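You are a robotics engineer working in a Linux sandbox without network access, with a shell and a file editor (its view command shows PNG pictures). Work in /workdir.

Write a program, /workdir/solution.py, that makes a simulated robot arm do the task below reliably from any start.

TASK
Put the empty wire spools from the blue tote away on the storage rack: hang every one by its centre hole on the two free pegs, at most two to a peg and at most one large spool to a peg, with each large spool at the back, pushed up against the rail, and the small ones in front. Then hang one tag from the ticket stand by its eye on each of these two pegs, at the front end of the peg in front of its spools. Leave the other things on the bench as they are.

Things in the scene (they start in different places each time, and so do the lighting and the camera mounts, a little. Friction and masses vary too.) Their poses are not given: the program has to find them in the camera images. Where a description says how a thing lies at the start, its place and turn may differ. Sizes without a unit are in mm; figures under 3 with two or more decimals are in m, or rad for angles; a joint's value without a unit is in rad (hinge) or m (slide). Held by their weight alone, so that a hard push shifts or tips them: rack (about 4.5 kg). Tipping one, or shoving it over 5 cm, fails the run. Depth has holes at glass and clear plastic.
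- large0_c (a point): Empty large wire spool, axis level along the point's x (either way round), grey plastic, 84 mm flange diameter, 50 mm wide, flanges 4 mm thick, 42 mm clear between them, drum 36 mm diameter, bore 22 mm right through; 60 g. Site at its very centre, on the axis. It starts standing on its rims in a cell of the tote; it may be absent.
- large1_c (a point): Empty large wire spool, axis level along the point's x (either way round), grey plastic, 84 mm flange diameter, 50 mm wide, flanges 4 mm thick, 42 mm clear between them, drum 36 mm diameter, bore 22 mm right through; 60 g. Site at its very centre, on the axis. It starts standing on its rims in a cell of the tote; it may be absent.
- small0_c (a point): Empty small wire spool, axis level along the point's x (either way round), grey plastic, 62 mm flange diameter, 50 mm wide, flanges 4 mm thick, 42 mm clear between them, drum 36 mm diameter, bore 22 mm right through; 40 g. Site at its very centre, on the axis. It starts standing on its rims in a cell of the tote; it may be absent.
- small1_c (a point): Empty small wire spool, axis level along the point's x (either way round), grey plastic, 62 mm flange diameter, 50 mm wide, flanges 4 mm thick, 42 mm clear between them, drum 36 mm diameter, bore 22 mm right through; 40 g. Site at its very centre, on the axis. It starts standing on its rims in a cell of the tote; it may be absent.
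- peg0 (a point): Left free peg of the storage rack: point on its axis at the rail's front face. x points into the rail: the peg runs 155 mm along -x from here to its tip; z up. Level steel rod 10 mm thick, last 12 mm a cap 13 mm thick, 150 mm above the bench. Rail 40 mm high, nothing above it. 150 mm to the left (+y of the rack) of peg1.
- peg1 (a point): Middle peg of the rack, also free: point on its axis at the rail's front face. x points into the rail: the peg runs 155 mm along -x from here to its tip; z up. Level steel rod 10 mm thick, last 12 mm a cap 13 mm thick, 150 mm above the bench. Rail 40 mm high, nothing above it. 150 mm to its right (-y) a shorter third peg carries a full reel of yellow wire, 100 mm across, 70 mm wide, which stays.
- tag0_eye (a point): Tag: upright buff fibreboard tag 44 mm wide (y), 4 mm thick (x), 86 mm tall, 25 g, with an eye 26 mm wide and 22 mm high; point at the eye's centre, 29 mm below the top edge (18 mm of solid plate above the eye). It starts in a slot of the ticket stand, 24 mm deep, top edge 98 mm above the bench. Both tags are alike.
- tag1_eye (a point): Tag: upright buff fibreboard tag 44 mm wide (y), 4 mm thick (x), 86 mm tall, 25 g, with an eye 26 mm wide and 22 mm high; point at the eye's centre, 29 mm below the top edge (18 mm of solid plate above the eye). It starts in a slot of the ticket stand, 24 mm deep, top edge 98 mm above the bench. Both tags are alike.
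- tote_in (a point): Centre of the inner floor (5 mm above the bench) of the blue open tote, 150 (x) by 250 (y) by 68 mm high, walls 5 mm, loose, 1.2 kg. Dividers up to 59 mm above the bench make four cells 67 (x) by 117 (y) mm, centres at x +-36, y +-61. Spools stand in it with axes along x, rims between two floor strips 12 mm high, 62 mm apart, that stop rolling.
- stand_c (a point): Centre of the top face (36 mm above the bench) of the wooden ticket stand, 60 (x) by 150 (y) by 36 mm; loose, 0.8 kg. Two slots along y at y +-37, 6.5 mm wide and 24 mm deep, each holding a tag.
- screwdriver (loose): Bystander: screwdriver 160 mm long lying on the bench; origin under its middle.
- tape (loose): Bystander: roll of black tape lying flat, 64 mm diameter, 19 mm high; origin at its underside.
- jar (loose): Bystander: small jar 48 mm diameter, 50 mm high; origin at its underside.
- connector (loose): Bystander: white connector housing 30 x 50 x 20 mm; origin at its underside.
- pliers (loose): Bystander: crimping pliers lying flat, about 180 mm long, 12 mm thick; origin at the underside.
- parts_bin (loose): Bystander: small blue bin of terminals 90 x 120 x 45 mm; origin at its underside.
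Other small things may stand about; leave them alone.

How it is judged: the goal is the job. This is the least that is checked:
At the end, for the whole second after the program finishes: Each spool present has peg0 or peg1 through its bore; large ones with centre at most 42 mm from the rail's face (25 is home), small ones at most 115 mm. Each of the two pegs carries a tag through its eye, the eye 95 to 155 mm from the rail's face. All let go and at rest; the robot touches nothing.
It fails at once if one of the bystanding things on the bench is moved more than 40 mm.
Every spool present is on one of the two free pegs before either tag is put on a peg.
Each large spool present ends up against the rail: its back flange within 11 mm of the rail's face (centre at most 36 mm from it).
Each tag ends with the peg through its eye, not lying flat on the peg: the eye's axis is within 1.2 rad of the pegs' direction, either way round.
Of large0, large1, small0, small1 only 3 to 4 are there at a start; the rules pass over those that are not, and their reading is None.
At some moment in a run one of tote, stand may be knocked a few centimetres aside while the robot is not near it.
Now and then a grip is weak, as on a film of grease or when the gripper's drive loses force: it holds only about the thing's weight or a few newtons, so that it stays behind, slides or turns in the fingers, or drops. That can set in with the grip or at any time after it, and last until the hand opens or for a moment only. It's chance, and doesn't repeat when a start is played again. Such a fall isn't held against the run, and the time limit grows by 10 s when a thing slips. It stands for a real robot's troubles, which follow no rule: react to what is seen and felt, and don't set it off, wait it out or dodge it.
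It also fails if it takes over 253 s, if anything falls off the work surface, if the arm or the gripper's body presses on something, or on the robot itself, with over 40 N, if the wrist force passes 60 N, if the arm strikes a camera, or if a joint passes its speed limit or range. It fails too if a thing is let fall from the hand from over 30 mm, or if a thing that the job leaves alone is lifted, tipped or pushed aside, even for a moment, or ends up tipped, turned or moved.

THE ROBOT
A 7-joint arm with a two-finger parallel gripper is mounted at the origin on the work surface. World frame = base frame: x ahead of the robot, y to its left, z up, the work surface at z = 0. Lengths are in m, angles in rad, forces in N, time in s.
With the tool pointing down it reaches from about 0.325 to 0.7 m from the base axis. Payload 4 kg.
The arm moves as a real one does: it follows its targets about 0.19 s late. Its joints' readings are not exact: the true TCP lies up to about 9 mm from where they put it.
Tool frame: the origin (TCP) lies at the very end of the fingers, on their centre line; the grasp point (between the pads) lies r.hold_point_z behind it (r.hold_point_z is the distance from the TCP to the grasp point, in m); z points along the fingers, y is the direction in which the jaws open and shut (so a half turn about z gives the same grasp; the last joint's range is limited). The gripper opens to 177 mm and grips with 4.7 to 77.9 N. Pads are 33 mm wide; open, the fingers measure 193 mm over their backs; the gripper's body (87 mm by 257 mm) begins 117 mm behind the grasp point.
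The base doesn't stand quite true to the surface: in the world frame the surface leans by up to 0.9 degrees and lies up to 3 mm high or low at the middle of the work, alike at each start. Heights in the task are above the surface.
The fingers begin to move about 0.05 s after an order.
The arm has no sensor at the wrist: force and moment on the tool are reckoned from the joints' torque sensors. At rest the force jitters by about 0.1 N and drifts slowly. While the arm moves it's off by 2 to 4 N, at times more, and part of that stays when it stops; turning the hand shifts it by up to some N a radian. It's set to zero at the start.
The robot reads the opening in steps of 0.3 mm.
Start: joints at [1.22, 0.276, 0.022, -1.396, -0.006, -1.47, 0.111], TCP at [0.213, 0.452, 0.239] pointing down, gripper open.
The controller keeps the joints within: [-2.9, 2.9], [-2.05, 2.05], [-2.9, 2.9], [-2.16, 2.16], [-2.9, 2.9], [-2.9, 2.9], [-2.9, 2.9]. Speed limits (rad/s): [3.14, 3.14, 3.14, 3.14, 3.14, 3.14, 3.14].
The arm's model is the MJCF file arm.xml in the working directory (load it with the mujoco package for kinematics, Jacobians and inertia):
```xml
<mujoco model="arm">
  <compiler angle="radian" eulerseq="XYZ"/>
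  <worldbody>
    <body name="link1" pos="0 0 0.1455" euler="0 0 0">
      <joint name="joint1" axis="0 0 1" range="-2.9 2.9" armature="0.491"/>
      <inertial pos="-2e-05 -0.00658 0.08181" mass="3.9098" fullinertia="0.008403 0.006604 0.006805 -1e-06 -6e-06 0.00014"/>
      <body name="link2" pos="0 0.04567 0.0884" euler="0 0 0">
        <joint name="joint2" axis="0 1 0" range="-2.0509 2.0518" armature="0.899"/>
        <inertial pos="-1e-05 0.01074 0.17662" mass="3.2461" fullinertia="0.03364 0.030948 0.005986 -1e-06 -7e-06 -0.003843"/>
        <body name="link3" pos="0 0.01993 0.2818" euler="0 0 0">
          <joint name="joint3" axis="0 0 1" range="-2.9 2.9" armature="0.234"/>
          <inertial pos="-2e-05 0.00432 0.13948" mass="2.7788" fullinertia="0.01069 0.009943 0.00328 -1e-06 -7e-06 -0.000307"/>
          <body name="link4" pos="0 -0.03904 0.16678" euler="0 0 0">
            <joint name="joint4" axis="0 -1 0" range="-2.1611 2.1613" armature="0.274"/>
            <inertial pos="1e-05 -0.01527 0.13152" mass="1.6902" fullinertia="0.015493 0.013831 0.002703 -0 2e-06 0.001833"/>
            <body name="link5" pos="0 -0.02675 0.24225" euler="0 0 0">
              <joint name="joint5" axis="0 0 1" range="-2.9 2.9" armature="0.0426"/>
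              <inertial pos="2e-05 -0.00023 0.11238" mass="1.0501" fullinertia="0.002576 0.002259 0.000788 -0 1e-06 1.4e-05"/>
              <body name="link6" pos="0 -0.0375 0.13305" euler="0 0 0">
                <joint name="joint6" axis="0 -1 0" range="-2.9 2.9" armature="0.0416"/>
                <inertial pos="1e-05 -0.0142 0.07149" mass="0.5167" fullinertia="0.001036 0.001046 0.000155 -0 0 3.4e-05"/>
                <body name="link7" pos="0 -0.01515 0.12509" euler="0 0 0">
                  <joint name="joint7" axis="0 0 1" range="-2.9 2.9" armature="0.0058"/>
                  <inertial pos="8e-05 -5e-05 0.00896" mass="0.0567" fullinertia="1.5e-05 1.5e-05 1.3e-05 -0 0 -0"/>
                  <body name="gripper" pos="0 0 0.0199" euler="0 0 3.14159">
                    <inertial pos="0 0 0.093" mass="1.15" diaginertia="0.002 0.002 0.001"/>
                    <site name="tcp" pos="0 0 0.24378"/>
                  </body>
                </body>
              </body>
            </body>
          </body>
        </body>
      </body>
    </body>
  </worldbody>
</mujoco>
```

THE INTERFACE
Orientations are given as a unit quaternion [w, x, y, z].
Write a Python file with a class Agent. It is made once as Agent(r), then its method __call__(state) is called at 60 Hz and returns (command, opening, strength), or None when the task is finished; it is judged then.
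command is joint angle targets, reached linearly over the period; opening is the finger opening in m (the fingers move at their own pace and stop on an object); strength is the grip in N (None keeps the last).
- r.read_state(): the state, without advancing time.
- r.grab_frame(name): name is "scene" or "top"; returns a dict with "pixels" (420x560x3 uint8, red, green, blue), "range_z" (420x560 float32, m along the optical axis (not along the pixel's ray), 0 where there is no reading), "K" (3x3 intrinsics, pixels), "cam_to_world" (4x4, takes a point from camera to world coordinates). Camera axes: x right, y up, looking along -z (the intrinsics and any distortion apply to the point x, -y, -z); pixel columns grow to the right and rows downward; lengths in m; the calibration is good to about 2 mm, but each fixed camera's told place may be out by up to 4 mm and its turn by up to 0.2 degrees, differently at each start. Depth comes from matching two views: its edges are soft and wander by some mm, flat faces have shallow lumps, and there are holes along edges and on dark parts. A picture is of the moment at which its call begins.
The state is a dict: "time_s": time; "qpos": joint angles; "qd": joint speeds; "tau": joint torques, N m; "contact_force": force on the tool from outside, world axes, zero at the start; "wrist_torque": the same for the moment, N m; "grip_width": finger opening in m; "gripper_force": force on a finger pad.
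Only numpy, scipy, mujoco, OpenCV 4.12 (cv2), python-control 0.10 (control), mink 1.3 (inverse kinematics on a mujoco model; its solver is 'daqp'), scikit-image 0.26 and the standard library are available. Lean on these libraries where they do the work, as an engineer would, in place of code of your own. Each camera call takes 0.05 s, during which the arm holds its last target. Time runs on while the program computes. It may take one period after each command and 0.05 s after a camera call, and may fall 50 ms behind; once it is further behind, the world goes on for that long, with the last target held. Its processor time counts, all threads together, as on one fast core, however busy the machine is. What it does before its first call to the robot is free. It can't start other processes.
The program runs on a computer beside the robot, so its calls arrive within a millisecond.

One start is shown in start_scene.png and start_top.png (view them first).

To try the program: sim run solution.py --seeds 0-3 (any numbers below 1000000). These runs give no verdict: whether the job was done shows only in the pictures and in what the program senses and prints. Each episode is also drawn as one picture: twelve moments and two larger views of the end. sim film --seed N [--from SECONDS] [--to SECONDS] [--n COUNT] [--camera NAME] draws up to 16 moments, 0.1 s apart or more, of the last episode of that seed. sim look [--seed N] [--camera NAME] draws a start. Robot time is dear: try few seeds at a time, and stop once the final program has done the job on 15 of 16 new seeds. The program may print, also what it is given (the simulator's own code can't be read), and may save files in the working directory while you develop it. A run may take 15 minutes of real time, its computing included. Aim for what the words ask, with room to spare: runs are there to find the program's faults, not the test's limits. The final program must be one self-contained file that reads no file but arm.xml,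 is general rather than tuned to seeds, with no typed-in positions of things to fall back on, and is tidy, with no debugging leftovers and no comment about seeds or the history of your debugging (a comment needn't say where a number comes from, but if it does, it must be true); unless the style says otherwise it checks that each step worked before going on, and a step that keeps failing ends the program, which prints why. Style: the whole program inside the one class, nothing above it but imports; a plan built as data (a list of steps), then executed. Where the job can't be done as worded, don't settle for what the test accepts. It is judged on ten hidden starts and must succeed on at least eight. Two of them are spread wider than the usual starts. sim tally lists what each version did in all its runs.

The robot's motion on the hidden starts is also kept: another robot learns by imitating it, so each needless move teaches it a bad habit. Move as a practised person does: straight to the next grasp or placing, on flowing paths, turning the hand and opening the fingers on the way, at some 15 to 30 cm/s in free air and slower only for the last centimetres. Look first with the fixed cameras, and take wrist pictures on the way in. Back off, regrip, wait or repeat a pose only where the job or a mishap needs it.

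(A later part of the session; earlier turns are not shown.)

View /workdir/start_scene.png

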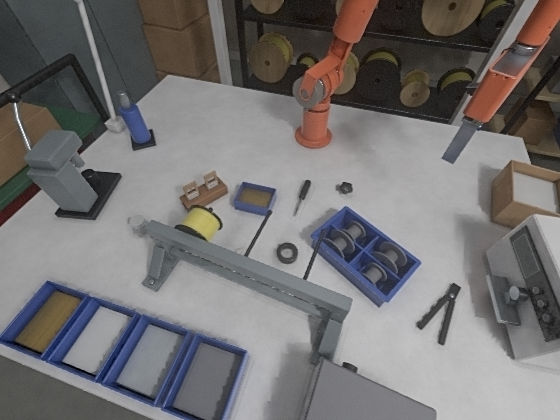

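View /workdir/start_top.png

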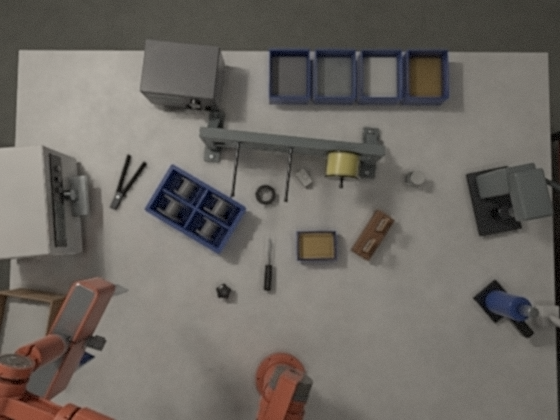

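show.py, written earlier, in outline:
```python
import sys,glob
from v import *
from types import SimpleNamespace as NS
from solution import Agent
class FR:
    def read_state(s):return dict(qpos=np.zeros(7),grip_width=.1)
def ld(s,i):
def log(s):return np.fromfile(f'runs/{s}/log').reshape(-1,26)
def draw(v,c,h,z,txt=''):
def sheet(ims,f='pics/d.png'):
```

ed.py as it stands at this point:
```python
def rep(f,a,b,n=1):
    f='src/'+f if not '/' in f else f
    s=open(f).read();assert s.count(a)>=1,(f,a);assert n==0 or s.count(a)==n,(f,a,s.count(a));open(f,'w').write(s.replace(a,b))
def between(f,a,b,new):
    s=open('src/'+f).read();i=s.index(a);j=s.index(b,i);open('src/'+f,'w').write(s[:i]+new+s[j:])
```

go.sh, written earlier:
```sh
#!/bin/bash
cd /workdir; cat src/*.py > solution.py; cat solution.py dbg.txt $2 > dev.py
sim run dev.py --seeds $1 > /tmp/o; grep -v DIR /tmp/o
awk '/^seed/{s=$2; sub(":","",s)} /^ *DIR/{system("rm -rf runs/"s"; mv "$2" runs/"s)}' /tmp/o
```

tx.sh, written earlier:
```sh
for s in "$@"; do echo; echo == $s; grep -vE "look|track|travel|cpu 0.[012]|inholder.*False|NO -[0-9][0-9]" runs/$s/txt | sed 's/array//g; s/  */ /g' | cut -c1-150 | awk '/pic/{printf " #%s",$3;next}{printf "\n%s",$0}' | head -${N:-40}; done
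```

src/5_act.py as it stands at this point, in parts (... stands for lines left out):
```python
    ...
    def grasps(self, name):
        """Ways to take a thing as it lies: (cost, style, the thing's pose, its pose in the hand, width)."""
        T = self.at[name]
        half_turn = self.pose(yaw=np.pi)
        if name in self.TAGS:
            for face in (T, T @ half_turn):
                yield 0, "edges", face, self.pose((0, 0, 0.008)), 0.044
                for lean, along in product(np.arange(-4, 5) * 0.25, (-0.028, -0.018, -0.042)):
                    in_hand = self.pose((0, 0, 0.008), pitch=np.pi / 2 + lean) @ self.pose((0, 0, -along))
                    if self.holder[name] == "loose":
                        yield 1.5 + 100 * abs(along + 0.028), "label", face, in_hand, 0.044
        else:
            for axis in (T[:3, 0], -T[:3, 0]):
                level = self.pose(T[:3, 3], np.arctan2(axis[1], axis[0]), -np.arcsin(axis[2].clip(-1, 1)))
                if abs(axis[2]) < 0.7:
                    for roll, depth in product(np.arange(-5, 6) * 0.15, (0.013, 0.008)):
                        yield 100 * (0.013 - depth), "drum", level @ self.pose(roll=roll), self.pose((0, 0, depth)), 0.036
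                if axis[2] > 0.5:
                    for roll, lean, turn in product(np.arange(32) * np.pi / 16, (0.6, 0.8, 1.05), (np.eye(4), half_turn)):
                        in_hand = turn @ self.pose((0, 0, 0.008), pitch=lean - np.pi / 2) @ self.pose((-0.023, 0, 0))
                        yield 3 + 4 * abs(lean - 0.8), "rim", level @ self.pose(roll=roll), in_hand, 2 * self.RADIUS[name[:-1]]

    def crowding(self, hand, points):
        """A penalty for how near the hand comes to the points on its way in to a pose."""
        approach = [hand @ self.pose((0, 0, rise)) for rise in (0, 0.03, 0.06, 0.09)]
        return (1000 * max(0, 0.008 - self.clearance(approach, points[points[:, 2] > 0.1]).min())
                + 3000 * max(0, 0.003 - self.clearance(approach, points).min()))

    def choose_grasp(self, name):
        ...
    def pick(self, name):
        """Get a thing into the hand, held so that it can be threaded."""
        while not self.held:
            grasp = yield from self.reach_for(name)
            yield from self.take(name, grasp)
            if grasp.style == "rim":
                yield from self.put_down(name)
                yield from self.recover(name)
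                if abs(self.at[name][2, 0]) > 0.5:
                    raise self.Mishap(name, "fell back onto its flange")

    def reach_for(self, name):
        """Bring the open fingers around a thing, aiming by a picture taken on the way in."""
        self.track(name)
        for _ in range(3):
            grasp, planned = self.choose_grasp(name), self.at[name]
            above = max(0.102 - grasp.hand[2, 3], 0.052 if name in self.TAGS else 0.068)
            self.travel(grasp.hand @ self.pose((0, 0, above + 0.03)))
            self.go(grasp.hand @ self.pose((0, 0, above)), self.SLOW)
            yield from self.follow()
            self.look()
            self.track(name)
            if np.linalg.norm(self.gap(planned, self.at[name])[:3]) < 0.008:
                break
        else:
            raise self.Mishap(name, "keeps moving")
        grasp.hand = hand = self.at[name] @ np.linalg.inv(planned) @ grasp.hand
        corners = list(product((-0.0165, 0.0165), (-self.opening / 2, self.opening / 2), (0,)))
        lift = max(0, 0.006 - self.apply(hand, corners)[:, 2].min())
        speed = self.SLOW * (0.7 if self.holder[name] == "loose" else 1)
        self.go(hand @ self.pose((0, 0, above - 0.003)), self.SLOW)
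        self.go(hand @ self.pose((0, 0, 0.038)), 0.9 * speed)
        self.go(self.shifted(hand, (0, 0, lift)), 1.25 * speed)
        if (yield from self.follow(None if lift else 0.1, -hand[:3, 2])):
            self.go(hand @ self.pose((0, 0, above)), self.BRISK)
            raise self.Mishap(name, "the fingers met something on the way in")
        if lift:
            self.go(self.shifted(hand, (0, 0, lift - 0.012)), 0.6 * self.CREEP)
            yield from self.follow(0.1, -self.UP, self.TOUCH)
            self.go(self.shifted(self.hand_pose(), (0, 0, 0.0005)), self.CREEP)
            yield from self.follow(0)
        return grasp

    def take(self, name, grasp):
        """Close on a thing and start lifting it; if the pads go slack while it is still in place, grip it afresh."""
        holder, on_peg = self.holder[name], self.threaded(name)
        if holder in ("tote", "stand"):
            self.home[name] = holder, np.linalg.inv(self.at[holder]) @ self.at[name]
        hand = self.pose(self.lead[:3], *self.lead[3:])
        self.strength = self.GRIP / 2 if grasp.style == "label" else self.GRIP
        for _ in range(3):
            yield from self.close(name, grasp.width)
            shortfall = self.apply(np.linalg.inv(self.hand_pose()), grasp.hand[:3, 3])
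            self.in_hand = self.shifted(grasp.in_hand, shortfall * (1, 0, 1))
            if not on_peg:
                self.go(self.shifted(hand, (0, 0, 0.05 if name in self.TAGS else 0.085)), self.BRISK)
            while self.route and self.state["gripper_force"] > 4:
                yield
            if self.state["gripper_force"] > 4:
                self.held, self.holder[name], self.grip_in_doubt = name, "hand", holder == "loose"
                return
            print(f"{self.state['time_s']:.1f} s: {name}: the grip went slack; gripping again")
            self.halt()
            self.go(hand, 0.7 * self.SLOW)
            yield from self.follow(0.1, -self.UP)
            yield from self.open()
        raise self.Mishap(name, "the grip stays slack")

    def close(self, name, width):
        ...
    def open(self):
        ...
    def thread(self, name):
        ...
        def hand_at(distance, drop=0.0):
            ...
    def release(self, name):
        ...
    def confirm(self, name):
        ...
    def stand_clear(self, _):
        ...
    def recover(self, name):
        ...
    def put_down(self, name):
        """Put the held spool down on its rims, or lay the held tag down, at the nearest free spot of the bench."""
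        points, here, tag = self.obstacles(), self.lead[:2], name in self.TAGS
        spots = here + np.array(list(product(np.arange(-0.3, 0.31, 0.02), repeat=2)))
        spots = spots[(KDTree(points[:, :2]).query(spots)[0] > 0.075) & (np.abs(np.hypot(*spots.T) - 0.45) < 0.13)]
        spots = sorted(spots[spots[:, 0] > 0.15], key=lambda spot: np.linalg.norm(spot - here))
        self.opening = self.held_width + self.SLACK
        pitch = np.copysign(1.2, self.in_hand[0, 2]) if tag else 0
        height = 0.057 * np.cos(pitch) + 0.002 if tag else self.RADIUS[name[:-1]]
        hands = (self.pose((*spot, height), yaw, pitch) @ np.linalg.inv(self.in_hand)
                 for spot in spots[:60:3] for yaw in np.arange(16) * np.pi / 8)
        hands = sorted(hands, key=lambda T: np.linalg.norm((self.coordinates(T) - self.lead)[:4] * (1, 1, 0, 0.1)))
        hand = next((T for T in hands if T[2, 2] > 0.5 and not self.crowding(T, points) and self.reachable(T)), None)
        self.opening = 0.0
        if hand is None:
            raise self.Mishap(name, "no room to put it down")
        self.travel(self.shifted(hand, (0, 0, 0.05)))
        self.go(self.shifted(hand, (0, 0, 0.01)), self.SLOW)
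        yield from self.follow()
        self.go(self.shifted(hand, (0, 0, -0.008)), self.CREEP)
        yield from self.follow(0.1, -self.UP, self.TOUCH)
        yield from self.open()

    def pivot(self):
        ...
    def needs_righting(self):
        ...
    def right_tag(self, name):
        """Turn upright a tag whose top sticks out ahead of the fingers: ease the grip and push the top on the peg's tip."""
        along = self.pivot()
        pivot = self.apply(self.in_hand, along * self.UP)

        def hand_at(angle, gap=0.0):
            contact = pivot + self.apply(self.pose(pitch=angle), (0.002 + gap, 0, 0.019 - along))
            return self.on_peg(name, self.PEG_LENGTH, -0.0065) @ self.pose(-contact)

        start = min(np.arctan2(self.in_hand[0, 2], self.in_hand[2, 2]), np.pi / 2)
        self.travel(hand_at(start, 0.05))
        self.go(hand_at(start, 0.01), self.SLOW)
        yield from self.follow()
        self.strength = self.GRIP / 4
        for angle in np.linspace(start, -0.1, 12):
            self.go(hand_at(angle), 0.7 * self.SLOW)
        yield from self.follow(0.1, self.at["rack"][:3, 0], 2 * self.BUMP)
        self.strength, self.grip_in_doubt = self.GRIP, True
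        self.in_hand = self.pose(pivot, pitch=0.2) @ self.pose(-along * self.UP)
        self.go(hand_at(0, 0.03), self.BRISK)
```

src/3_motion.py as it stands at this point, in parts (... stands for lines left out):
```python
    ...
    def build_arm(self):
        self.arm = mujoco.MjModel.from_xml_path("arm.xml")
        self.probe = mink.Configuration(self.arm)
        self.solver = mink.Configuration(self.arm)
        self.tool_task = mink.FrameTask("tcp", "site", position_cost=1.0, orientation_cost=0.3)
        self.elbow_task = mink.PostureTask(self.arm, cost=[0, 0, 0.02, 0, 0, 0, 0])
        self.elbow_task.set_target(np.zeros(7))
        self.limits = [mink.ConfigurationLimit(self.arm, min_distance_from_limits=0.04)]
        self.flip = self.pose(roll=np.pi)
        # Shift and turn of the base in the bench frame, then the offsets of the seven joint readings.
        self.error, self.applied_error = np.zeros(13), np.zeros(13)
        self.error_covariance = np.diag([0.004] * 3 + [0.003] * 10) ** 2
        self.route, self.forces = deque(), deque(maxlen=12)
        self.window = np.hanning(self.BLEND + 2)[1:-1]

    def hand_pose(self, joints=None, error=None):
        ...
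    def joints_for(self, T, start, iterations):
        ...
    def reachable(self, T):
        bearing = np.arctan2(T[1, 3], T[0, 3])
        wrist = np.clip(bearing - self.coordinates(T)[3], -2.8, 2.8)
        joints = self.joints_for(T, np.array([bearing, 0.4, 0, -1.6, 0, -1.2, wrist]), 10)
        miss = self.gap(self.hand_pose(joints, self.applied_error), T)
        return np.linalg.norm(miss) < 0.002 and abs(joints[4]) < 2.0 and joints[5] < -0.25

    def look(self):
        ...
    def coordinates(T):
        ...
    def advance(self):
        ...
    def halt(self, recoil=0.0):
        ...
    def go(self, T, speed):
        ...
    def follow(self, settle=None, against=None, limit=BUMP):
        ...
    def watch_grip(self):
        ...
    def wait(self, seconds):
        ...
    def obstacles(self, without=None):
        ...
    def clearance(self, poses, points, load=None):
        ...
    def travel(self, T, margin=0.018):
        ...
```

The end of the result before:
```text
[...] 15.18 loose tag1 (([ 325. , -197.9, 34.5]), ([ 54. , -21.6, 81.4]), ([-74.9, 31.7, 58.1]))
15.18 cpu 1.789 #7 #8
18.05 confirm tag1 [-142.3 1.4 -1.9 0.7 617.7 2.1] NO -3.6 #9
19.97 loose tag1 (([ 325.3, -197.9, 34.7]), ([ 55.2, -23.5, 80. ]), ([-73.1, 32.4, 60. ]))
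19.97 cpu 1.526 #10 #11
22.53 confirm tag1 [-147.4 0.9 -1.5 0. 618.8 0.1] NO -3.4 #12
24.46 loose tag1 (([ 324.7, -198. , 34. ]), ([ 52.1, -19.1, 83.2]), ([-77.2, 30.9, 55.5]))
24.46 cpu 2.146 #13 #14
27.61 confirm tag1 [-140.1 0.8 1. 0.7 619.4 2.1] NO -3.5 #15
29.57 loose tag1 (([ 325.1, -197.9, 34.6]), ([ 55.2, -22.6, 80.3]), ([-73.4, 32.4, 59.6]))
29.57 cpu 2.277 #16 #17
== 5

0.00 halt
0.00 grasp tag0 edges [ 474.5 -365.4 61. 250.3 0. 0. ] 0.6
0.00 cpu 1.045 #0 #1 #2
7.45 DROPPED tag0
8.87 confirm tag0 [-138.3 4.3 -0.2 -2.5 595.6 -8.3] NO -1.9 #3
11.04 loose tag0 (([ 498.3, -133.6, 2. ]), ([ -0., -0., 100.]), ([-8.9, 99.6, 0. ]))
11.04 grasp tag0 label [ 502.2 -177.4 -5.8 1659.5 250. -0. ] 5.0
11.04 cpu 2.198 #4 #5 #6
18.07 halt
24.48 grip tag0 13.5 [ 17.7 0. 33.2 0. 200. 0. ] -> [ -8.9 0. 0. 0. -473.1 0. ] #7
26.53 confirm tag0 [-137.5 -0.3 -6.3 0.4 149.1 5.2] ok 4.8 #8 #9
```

```bash
cd /workdir; sed '$d' a8.py > a9.py; cat >> a9.py <<'E'
a.holder[n]='loose';a.lead=a.coordinates(a.at['hand']);P=a.obstacles(n);a.opening=.054
for cost,style,T,ih,w in a.grasps(n):
    H=T@np.linalg.inv(ih)
    if H[2,2]>.5:
        ap=[H@a.pose((0,0,r)) for r in(0,.03,.06,.09)];print(style,a.coordinates(H)[3:5].round(2),'%.0f %.0f'%tuple(1000*a.clearance(ap,p).min() for p in(P[P[:,2]>.1],P[P[:,2]<.1])),int(a.reachable(H)),end=' | ')
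print()
E
for k in 3:4:tag0 t1:8:tag1 t2:4:tag0 4:4:tag1; do python a9.py $k; done; python - <<'E'
from show import *
L=log(1);i,j=np.searchsorted(L[:,0],(18,21.3));print(np.c_[L[:,0],L[:,1:4]*1000,L[:,7:10],L[:,10]*1000,L[:,11]][i:j:4].round(1)); print(L[abs(L[:,7:10]).max(1).argmax(),:12])
E
```

```text
3:4:tag0 True [2.8, 2.9, 10.5, 10.5, 10.6, 10.6] 1.4452781677246094
label [1.69 1.  ] -12 -3 1 | label [1.69 1.  ] -6 -2 1 | label [1.69 1.  ] -19 -4 1 | label [1.69 0.75] -12 -4 1 | label [1.69 0.75] -19 -3 1 | label [1.69 0.75] -3 -4 1 | label [1.69 0.5 ] 20 -4 1 | label [1.69 0.5 ] 27 -3 1 | label [1.69 0.5 ] 8 -4 1 | label [1.69 0.25] -12 -4 1 | label [1.69 0.25] -7 -4 1 | label [1.69 0.25] -20 -4 1 | label [1.69 0.  ] -12 -4 1 | label [1.69 0.  ] -16 -4 1 | label [1.69 0.  ] -4 -4 1 | label [ 1.69 -0.25] 17 -4 1 | label [ 1.69 -0.25] 7 -4 1 | label [ 1.69 -0.25] 7 -4 1 | label [ 1.69 -0.5 ] -15 -4 1 | label [ 1.69 -0.5 ] -14 -4 1 | label [ 1.69 -0.5 ] -16 -4 1 | label [ 1.69 -0.75] -22 -9 1 | label [ 1.69 -0.75] -20 -4 1 | label [ 1.69 -0.75] -24 -5 1 | label [ 1.69 -1.  ] -22 -19 1 | label [ 1.69 -1.  ] -22 -19 1 | label [ 1.69 -1.  ] -21 -19 1 | 
t1:8:tag1 True [15.4, 7.2, 15.4, 15.4, 15.4, 15.4] 1.610440969467163
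label [2.21 1.  ] 30 -4 0 | label [2.21 1.  ] 30 -3 0 | label [2.21 1.  ] 30 -4 0 | label [2.21 0.75] 6 -4 0 | label [2.21 0.75] 16 -3 0 | label [2.21 0.75] -5 -4 0 | label [2.21 0.5 ] -27 -4 0 | label [2.21 0.5 ] -18 -4 0 | label [2.21 0.5 ] -27 -4 0 | label [2.21 0.25] -20 -4 1 | label [2.21 0.25] -20 -4 1 | label [2.21 0.25] -14 -4 1 | label [2.21 0.  ] -3 -4 1 | label [2.21 0.  ] -6 -4 1 | label [2.21 0.  ] -13 -4 1 | label [ 2.21 -0.25] -14 -4 1 | label [ 2.21 -0.25] -15 -4 1 | label [ 2.21 -0.25] -21 -3 1 | label [ 2.21 -0.5 ] -27 -4 1 | label [ 2.21 -0.5 ] -27 -4 1 | label [ 2.21 -0.5 ] -27 -3 1 | label [ 2.21 -0.75] -24 -4 1 | label [ 2.21 -0.75] -25 -4 1 | label [ 2.21 -0.75] -24 -3 1 | label [ 2.21 -1.  ] -27 -15 1 | label [ 2.21 -1.  ] -27 -9 1 | label [ 2.21 -1.  ] -27 -21 1 | 
t2:4:tag0 True [6.1, 11.7, 11.6, 11.7, 11.9, 11.9] 1.4373798370361328
label [0.87 1.  ] -27 -7 1 | label [0.87 1.  ] -27 -7 1 | label [0.87 1.  ] -27 -6 1 | label [0.87 0.75] -26 -0 1 | label [0.87 0.75] -26 -0 1 | label [0.87 0.75] -26 -0 1 | label [0.87 0.5 ] -27 -0 1 | label [0.87 0.5 ] -27 -0 1 | label [0.87 0.5 ] -26 -1 1 | label [0.87 0.25] -13 2 1 | label [0.87 0.25] -20 -0 1 | label [0.87 0.25] -20 -1 1 | label [0.87 0.  ] -14 -0 1 | label [0.87 0.  ] -18 0 1 | label [0.87 0.  ] -6 -1 1 | label [ 0.87 -0.25] -4 -1 1 | label [ 0.87 -0.25] -6 4 1 | label [ 0.87 -0.25] -0 -4 1 | label [ 0.87 -0.5 ] 14 -3 1 | label [ 0.87 -0.5 ] 5 -1 1 | label [ 0.87 -0.5 ] 27 -4 1 | label [ 0.87 -0.75] 30 -4 1 | label [ 0.87 -0.75] 30 -4 1 | label [ 0.87 -0.75] 30 -4 1 | label [ 0.87 -1.  ] 30 -5 1 | label [ 0.87 -1.  ] 30 -7 1 | label [ 0.87 -1.  ] 30 -7 1 | 
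4:4:tag1 True [1.1, -0.9, -0.9, 1.1, 23.2, 23.9] 1.360999584197998
edges [-0.4  -0.92] -18 -4 0 | edges [-3.54  0.92] -18 -4 0 | label [-3.55  0.35] 30 -3 0 | label [-3.55  0.35] 30 -1 0 | label [-3.55  0.35] 30 2 0 | label [-3.55  0.1 ] 30 -3 0 | label [-3.55  0.1 ] 30 2 0 | label [-3.55  0.1 ] 30 4 0 | label [-3.56 -0.15] 30 -1 0 | label [-3.56 -0.15] 30 2 0 | label [-3.56 -0.15] 30 3 0 | label [-3.56 -0.4 ] 30 1 0 | label [-3.56 -0.4 ] 30 2 0 | label [-3.56 -0.4 ] 30 3 0 | label [-3.56 -0.65] 28 2 0 | label [-3.56 -0.65] 30 2 0 | label [-3.56 -0.65] 17 3 0 | label [-3.56 -0.9 ] -27 3 0 | label [-3.56 -0.9 ] -22 0 0 | label [-3.56 -0.9 ] -27 3 0 | 
[[  18.   433.  -245.2    3.5   -1.7    1.1    0.4   63.9    0. ]
 [  18.1  433.  -245.2    2.9   -1.7    1.1    0.3   63.9    0. ]
 [  18.1  433.  -245.2    2.3   -1.6    0.8    0.4   63.9    0. ]
 [  18.2  433.  -245.2    1.9   -1.3    0.7    4.3   63.9    1.9]
 [  18.3  432.9 -245.2    1.9   -1.     0.4    7.4   63.9    3.3]
 [  18.3  432.9 -245.3    1.9   -0.8    0.3    8.7   63.9    4.1]
 [  18.4  432.9 -245.3    1.9   -0.8    0.3    8.6   63.9    4. ]
 [  18.5  432.9 -245.3    1.9   -0.9    0.2    8.4   63.9    3.8]
 [  18.5  432.9 -245.3    1.9   -0.9    0.3    8.5   63.9    3.9]
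 [  18.6  432.9 -245.3    1.9   -0.9    0.3    8.5   63.9    3.9]
 [  18.7  432.9 -245.3    1.9   -0.9    0.3    8.4   63.9    3.9]
 [  18.7  432.9 -245.3    1.9   -0.9    0.2    8.4   63.9    3.9]
 [  18.8  432.9 -245.3    1.9   -0.9    0.2    8.4   63.9    3.9]
 [  18.9  432.5 -244.9    1.9   -1.8    0.2    7.5   61.7    3.3]
 [  18.9  432.5 -244.8    1.9   -1.9    0.1    7.4   51.6    3.3]
 [  19.   432.5 -244.9    1.9   -1.6    0.2    8.    43.5   14.9]
 [  19.1  432.5 -244.9    1.9   -1.7    0.2    8.    43.5   14.7]
 [  19.1  432.5 -244.9    1.9   -1.6    0.2    8.    43.5   14.7]
 [  19.2  432.5 -244.9    1.9   -1.2   -0.2    7.5   43.8    6.9]
 [  19.3  432.4 -245.     1.9   -1.2   -0.2    7.4   44.1    3.7]
 [  19.3  432.3 -245.1    1.9   -1.1   -0.1    7.5   44.1    3.5]
 [  19.4  432.2 -245.3    1.9   -1.    -0.3    7.2   44.1    3.4]
 [  19.5  432.2 -245.3    1.9   -1.    -0.4    7.1   44.1    3.3]
 [  19.5  432.1 -245.3    1.9   -0.9   -0.3    7.    44.1    3.3]
 [  19.6  432.2 -245.3    1.9   -1.    -0.4    7.    44.1    3.3]
 [  19.7  432.2 -245.3    1.9   -1.    -0.3    7.    44.1    3.3]
 [  19.7  432.2 -245.3    1.9   -1.1   -0.4    7.    44.1    3.3]
 [  19.8  432.2 -245.4    1.9   -1.    -0.5    7.    44.1    3.3]
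 [  19.9  432.2 -245.4    1.9   -1.    -0.6    6.9   44.1    3.3]
 [  19.9  432.1 -245.4    1.9   -1.1   -0.6    7.    44.1    3.3]
 [  20.   431.1 -244.4    1.9   -6.1    7.9   18.7   48.     9.8]
 [  20.1  427.8 -240.6    2.1  -16.3   18.6   33.5   58.3   17.1]
 [  20.1  426.5 -239.     2.3  -17.    20.8   35.7   62.2   18.2]
 [  20.2  426.8 -239.4    2.3   -9.8   11.5   23.7   61.1   12.1]
 [  20.3  430.1 -242.6    2.1   -1.9   -1.6    2.    51.3    1.6]
 [  20.3  432.  -245.3    2.    -0.8    0.7    0.3   43.5   15. ]
 [  20.4  431.6 -245.5    2.    -1.5    0.3   -0.    43.5   15. ]
 [  20.5  431.7 -245.5    2.    -1.3    0.2    0.4   43.5   15. ]
 [  20.5  431.6 -245.5    2.    -1.2    0.1    0.5   43.5   15. ]
 [  20.6  431.6 -245.5    2.    -1.3   -0.1    0.6   43.5   15. ]
 [  20.7  431.6 -245.5    2.1   -1.1   -0.3   -1.6   43.5   15. ]
 [  20.7  431.1 -245.2    3.    -1.7   -0.3   -1.8   43.5   15. ]
 [  20.8  430.8 -245.2    6.9   -1.5   -1.    -1.4   43.5   15. ]
 [  20.9  431.2 -245.4   13.9   -1.4   -0.5   -2.6   43.5   15. ]
 [  20.9  431.7 -245.7   22.9   -1.5   -0.4   -0.9   43.5   15. ]
 [  21.   432.2 -244.5   32.9   -0.6   -0.4   -0.8   43.5   15. ]
 [  21.1  432.8 -241.1   43.5   -1.4   -2.1   -0.3   43.5   15. ]
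 [  21.1  433.9 -235.    54.6   -1.7   -1.5   -1.3   43.5   15. ]
 [  21.2  435.5 -226.2   65.9   -0.2   -0.8   -1.6   43.5   15. ]
 [  21.3  437.4 -215.4   77.5   -2.4    0.8   -0.8   43.5   15. ]]
[ 20.1333   0.4265  -0.239    0.0023   0.6957   0.0069   0.0192 -16.9516  20.8046  35.6646   0.0622  18.2213]
```

```bash
cd /workdir; python - <<'E'
from ed import *
f='5_act.py'
between(f,"                for lean, along in product(","        else:\n            for axis",'''                for lean, along in product(np.arange(-4, 5) * 0.25, (-0.06, -0.042, -0.028, -0.018, 0.015, 0.032)):
                    in_hand = self.pose((0, 0, 0.008), pitch=np.pi / 2 + lean) @ self.pose((0, 0, -along))
                    if self.holder[name] == "loose":
                        at_label = -0.05 < along < 0
                        yield 100 * abs(along + 0.028) + 2 * (not at_label), "label" if at_label else "end", face, in_hand, 0.044
''')
rep(f,'''            if grasp.style == "rim":
                yield from self.put_down(name)
                yield from self.recover(name)
                if abs(self.at[name][2, 0]) > 0.5:
                    raise self.Mishap(name, "fell back onto its flange")
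''','''            if grasp.style in ("rim", "end"):
                yield from self.put_down(name)
                yield from self.recover(name)
        if not self.held:
            raise self.Mishap(name, "does not come to lie so that it can be taken for hanging")
''')
rep(f,"        while not self.held:\n","        for _ in range(2):\n            if self.held:\n                return\n")
rep(f,'grasp.style == "label"','grasp.style in ("label", "end")')
rep(f,"(0, 0, 0.0005)","(0, 0, 0.0012)");rep(f,"linspace(start, -0.1, 12)","linspace(start, 0, 12)");rep(f,"self.pose(pivot, pitch=0.2) @ self.pose(-along * self.UP)","self.pose(pivot - along * self.UP)")
rep(f,'''        corners = list(product((-0.0165, 0.0165), (-self.opening / 2, self.opening / 2), (0,)))
        lift = max(0, 0.006 - self.apply(hand, corners)[:, 2].min())
''','''        lift = max(0, 0.006 - self.apply(hand, self.fingertips())[:, 2].min())
''')
rep(f,"    def crowding(","""    def fingertips(self):
        return np.array(list(product((-0.0165, 0.0165), (-self.opening / 2, self.opening / 2), (0,))))

    def crowding(""")
between(f,"        points, here, tag = self.obstacles()","        hands = sorted(",'''        points, here = self.obstacles(), self.lead[:2]
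        spots = here + np.array(list(product(np.arange(-0.3, 0.31, 0.02), repeat=2)))
        spots = spots[(np.abs(np.hypot(*spots.T) - 0.45) < 0.13) & (spots[:, 0] > 0.15)]
        room, headroom = (KDTree(points[points[:, 2] >= height, :2]).query(spots)[0] for height in (0, 0.1))
        spots = sorted(spots[(room > 0.075) & (headroom > 0.15)], key=lambda spot: np.linalg.norm(spot - here))
        self.opening = self.held_width + self.SLACK
        pitch = np.arctan2(self.in_hand[0, 2], self.in_hand[2, 2])
        pitch = np.copysign(min(abs(pitch) + 0.8, np.pi / 2), pitch) if name in self.TAGS else 0
        hand = self.pose(pitch=pitch) @ np.linalg.inv(self.in_hand)
        lowest = self.apply(hand, np.vstack([self.fingertips(), self.apply(self.in_hand, self.sparse[name])]))[:, 2].min()
        hands = (self.pose((*spot, -lowest), yaw) @ hand for spot in spots[:60:3] for yaw in np.arange(16) * np.pi / 8)
''')
rep(f,"self.travel(self.shifted(hand, (0, 0, 0.05)))","self.travel(self.shifted(hand, (0, 0, 0.06)))")
f='3_motion.py'
rep(f,"wrist]), 10)","wrist]), 16)");rep(f,"np.linalg.norm(miss) < 0.002","np.linalg.norm(miss * (5, 5, 5, 1, 1, 1)) < 0.01");rep(f,"0, 0, 0.02, 0","0, 0, 0.006, 0")
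E
./go.sh 3-4 dropt.txt | grep -v drawn; N=20 bash tx.sh 3 4; ./go.sh 12-23 | grep -v drawn
```

```text
seed 3: ran (44.95 s, 3.92 s of it while the program computed)
  peaks (forces smoothed over 0.04 s; joint_speed as a share of its limit): {'wrist_N': 10.72, 'joint_speed': 0.44}
  printed:
    7.4 s: tag0: slipped out of the fingers; trying again
    19.1 s: tag0: the grip went slack; gripping again
    All spools and both tags are seen hanging on their pegs.
seed 4: ran (30.04 s, 2.73 s of it while the program computed)
  peaks (forces smoothed over 0.04 s; joint_speed as a share of its limit): {'wrist_N': 4.03, 'joint_speed': 0.6}
  printed:
    7.4 s: tag1: slipped out of the fingers; trying again
    24.9 s: tag1: not seen clearly in the fingers; trying again
    All spools and both tags are seen hanging on their pegs.
2 run

== 3

0.00 halt
0.00 grasp tag0 edges [ 482.2 -299.4 61. 1023.7 0. 0. ] 0.6
0.00 cpu 0.892 #0 #1 #2
7.22 DROPPED tag0
8.68 confirm tag0 [-145.6 -0.7 -3.3 0.4 616. 1.3] NO -2.2 #3
10.79 loose tag0 (([486.2, -35.1, 2. ]), ([ -0., -0., 100.]), ([-10.1, 99.5, 0. ]))
10.79 grasp tag0 end [ 484.9 -22.1 -5.8 1671.7 250. -0. ] 9.1
10.79 cpu 1.604 #4 #5 #6
18.08 halt
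19.12 halt
23.45 halt
25.12 confirm tag0 [-144.4 2.3 0.7 1.9 615. 5.8] NO -2.0 #7
27.27 loose tag0 (([365.9, 158. , 2. ]), ([ 0., -0., 100.]), ([ 0.6, 100. , 0. ]))
27.27 grasp tag0 label [ 365.7 130. -6. 1564.9 0. 0. ] 1.7
27.27 cpu 1.599 #8 #9 #10
34.27 halt
40.48 grip tag0 10.1 [ 0.2 0. 29.8 0. 0. 0. ] -> [ 2.7 0. -2.3 0. -103.7 0. ] #11
42.43 confirm tag0 [-135.4 -0.3 -6.3 1.1 89.4 24. ] ok 5.6 #12 #13
== 4

0.00 halt
0.00 grasp tag1 edges [ 360.9 -302.8 61. -621.8 0. 0. ] 1.2
0.00 cpu 1.005 #0 #1 #2
7.27 DROPPED tag1
8.70 confirm tag1 [-140.2 1.1 0.9 -0.1 616.6 -0.3] NO -3.5 #3
10.82 loose tag1 (([ 325.7, -197.1, 34.9]), ([ 54.4, -25.1, 80.1]), ([-73. , 32.9, 59.9]))
10.82 grasp tag1 label [ 334.5 -201. 17.7 -3565.3 -642.4 -4.9] 6.8
10.82 cpu 1.516 #4 #5 #6
24.90 grip tag1 2.9 [ 0. 0. 25.9 0. 0. 0. ] -> [ -5.3 0. 3.8 0. 378.7 0. ] #7
25.60 grip tag1 4.4 [ -5.3 0. 29.7 0. 378.7 0. ] -> [1.7 0. 2.9 0. 1.8 0. ] #8
27.52 confirm tag1 [-127.2 1.2 -6. -1.3 -147.4 15.4] ok 11.8 #9 #10seed 12: ran (47.46 s, 1.01 s of it while the program computed)
  peaks (forces smoothed over 0.04 s; joint_speed as a share of its limit): {'wrist_N': 6.27, 'joint_speed': 0.56}
  printed:
    All spools and both tags are seen hanging on their pegs.
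seed 13: ran (49.38 s, 19.75 s of it while the program computed)
  peaks (forces smoothed over 0.04 s; joint_speed as a share of its limit): {'wrist_N': 25.61, 'joint_speed': 0.45}
  printed:
    0.0 s: large1: no room to grasp it; trying again
    9.2 s: large1: the fingers met something on the way in; trying again
    17.0 s: large1: the fingers met something on the way in; trying again
    25.9 s: large1: cannot be found; trying again
    35.9 s: large1: cannot be found; trying again
    Giving up after 6 attempts: large1: cannot be found
seed 14: ran (57.02 s, 1.2 s of it while the program computed)
  peaks (forces smoothed over 0.04 s; joint_speed as a share of its limit): {'wrist_N': 6.88, 'joint_speed': 0.39}
  printed:
    All spools and both tags are seen hanging on their pegs.
seed 15: ran (112.94 s, 47.26 s of it while the program computed)
  peaks (forces smoothed over 0.04 s; joint_speed as a share of its limit): {'wrist_N': 16.29, 'joint_speed': 0.35}
  printed:
    40.2 s: tag1: the fingers met something on the way in; trying again
    51.6 s: tag1: cannot be found; trying again
    65.2 s: tag1: cannot be found; trying again
    79.1 s: tag1: cannot be found; trying again
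    92.5 s: tag1: cannot be found; trying again
    Giving up after 6 attempts: tag1: cannot be found
seed 16: ran (113.2 s, 42.52 s of it while the program computed)
  peaks (forces smoothed over 0.04 s; joint_speed as a share of its limit): {'wrist_N': 6.39, 'joint_speed': 0.33}
  printed:
    44.7 s: tag0: no room to grasp it; trying again
    55.2 s: tag0: cannot be found; trying again
    68.3 s: tag0: cannot be found; trying again
    82.2 s: tag0: cannot be found; trying again
    95.7 s: tag0: cannot be found; trying again
    Giving up after 6 attempts: tag0: cannot be found
seed 17: ran (50.03 s, 1.13 s of it while the program computed)
  peaks (forces smoothed over 0.04 s; joint_speed as a share of its limit): {'wrist_N': 6.29, 'joint_speed': 0.31}
  printed:
    All spools and both tags are seen hanging on their pegs.
seed 18: ran (57.68 s, 1.27 s of it while the program computed)
  peaks (forces smoothed over 0.04 s; joint_speed as a share of its limit): {'wrist_N': 5.49, 'joint_speed': 0.39}
  printed:
    All spools and both tags are seen hanging on their pegs.
seed 19: ran (49.58 s, 1.03 s of it while the program computed)
  peaks (forces smoothed over 0.04 s; joint_speed as a share of its limit): {'wrist_N': 6.46, 'joint_speed': 0.27}
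  printed:
    All spools and both tags are seen hanging on their pegs.
seed 20: ran (60.81 s, 1.38 s of it while the program computed)
  peaks (forces smoothed over 0.04 s; joint_speed as a share of its limit): {'wrist_N': 4.06, 'joint_speed': 0.37}
  printed:
    All spools and both tags are seen hanging on their pegs.
seed 21: ran (55.33 s, 1.23 s of it while the program computed)
  peaks (forces smoothed over 0.04 s; joint_speed as a share of its limit): {'wrist_N': 5.78, 'joint_speed': 0.36}
  printed:
    All spools and both tags are seen hanging on their pegs.
seed 22: ran (56.75 s, 1.18 s of it while the program computed)
  peaks (forces smoothed over 0.04 s; joint_speed as a share of its limit): {'wrist_N': 7.25, 'joint_speed': 0.31}
  printed:
    All spools and both tags are seen hanging on their pegs.
seed 23: ran (59.73 s, 1.18 s of it while the program computed)
  peaks (forces smoothed over 0.04 s; joint_speed as a share of its limit): {'wrist_N': 7.99, 'joint_speed': 0.2}
  printed:
    All spools and both tags are seen hanging on their pegs.
12 run
```

```bash
cd /workdir; for s in 13 15 16; do rm -rf keep/f$s; cp -r runs/$s keep/f$s; ln -sfn ../keep/f$s runs/f$s; done; head -24 runs/13/txt; awk '$1>35&&$1<48' runs/15/txt;  awk '$1>35&&$1<50' runs/16/txt
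python - <<'E'
from show import *
ims=[]
for i in(0,1,3,4):v=ld(13,i);ims.append(draw(v,a.at['tote'][:3,3],80,3,'13'))
for s in(15,16):
  I=[i for n,i in events(s,'track') if n[0]=='t']
  for i in [1]+I[-2:]+[I[-1]+1]:v=ld(s,i);ims.append(draw(v,a.at['stand'][:3,3],80,3,str(s)))
sheet(ims)
E
```

View /workdir/pics/d.png

```text
0.00 halt
0.00 track large1 [-0.1 -0.2  0.   0.   0.   4.5]
0.00 cpu 0.989
0.00 pic 0 scene
0.00 pic 1 top
2.02 look [ 3.  -0.8  3.6  3.9 -3.3 -3.6]
2.02 confirm large1 [-17.6   0.   -7.   -0.   -4.7  -0. ] NO -47.1
2.02 travel [360. 122. 220. 326.]
2.02 cpu 0.089
2.02 pic 2 scene
4.10 look [-3.1  0.3 -0.1 -1.4  2.4 -2.1]
4.10 loose large1 (array([346.3, 357.4,  42. ]), array([87.1, 49.2,  0. ]), array([  0.,   0., 100.]))
4.10 track large1 [0. 0. 0. 0. 0. 0.]
4.10 grasp large1 drum [ 348.1  354.    29.6  513.8    0.  -300. ] 1.3
4.10 travel [333. 380. 127. 514.]
4.10 cpu 2.003
4.10 pic 3 scene
4.10 pic 4 top
7.59 look [ 1.1 -0.3  0.6  0.5 -1.7 -0.4]
7.59 track large1 [0. 0. 0. 0. 0. 0.]
7.59 pic 5 scene
9.19 halt
10.14 look [ 0.5 -0.3 -0.2 -1.  -0.7  0.3]
10.14 confirm large1 [-17.6   0.   -7.    0.   -4.9   0.5] NO -46.4
35.79 look [ 0.  -0.6  0.2  0.  -0.4 -0.1]
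35.79 confirm small0 [-80.    0.7  -7.   -0.   17.1  -2.8] ok 9.0
35.79 confirm large1 [-25.5   1.1  -6.3  -0.   25.2   2.9] ok 23.1
35.79 confirm small1 [-80.3  -1.1  -6.9  -0.   11.7  10.4] ok 11.5
35.79 confirm large0 [-26.6   0.9  -6.5   0.   10.4  -7.3] ok 24.1
35.79 confirm small0 [-80.    0.7  -7.   -0.   17.   -2.7] ok 9.0
35.79 track tag1 [129.2 -70.5   0.    0.    0.   -7.5]
35.79 grasp tag1 edges [ 551.4 -463.1   61.   -97.2    0.     0. ] 0.1
35.79 travel [ 499. -268.  211.  -93.] [ 551. -463.  143.  -97.]
35.79 cpu 0.21
35.79 pic 13 scene
39.37 look [-1.9 -0.2  0.6 -2.5  0.9 -0.1]
39.37 track tag1 [-0.1  0.   0.   0.   0.   1.7]
39.37 pic 14 scene
40.23 halt
41.67 look [-0.4 -0.1 -0.4 -0.   0.4 -0.1]
41.67 confirm tag1 [-114.4   -1.3   -6.2    0.9  463.5    4.1] NO -0.1
41.67 travel [378.  38. 220. 101.]
41.67 cpu 0.123
41.67 pic 15 scene
44.48 look [ 0.4 -0.3 -0.3 -0.1 -0.3 -0.1]
44.48 loose tag1 False
44.48 travel [ 265. -273.  220. -800.]
44.48 cpu 4.866
44.48 pic 16 scene
44.48 pic 17 top
36.71 look [-0.2  0.   0.1  0.1 -0.2 -0.1]
36.71 confirm small1 [-79.    1.5  -6.3   0.   -3.5  -8.5] ok 11.0
36.71 confirm large1 [-24.8   0.1  -7.4  -0.   28.5   4.2] ok 20.8
36.71 confirm small0 [-79.6  -0.1  -6.2  -0.   15.   -9.5] ok 11.1
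36.71 confirm large0 [-25.2   0.2  -6.9  -0.   19.6  -7.6] ok 21.6
36.71 confirm small1 [-79.1   1.5  -6.3  -0.   -3.4  -9.1] ok 11.0
36.71 track tag1 [ 0.  -0.1  0.   0.   0.   0.2]
36.71 grasp tag1 edges [  458.9  -259.6    61.  -1110.      0.      0. ] 1.1
36.71 travel [ 496. -136.  188. -790.] [  459.  -260.   143. -1110.]
36.71 cpu 0.117
36.71 pic 13 scene
39.38 look [-0.5  0.3  0.1 -0.4  0.5  0.1]
39.38 track tag1 [ 0.   0.1 -0.   0.   0.   3.6]
39.38 pic 14 scene
41.38 travel [452.   9. 142. -42.]
42.86 look [ 0.1 -0.2 -0.5  0.1  0.3 -0.2]
42.86 grip tag1 9.4 [0.  0.  7.9 0.  0.  0. ] -> [0.7 0.  0.  0.  8.6 0. ]
42.86 pic 15 scene
44.66 look [-0.2 -0.2 -0.   0.1  0.2  0. ]
44.66 confirm tag1 [-133.8    1.    -6.    -0.1  -31.2    6.5] ok 3.9
44.66 track tag0 [-0.1  0.1  0.   0.   0.  -2.3]
44.66 cpu 0.078
44.66 pic 16 scene
45.83 look [-0.3 -0.1  0.2 -0.2 -0.2 -0.1]
45.83 confirm tag0 [-105.2    2.2   -4.     1.4  223.4   12.7] NO -0.7
45.83 travel [ 268. -270.  220. -789.]
45.83 cpu 0.169
45.83 pic 17 scene
48.08 look [ 0.1  0.  -0.1 -1.1 -0.1  0.1]
48.08 loose tag0 False
48.08 travel [262. 276. 220. 811.]
48.08 cpu 4.864
48.08 pic 18 scene
48.08 pic 19 top
```

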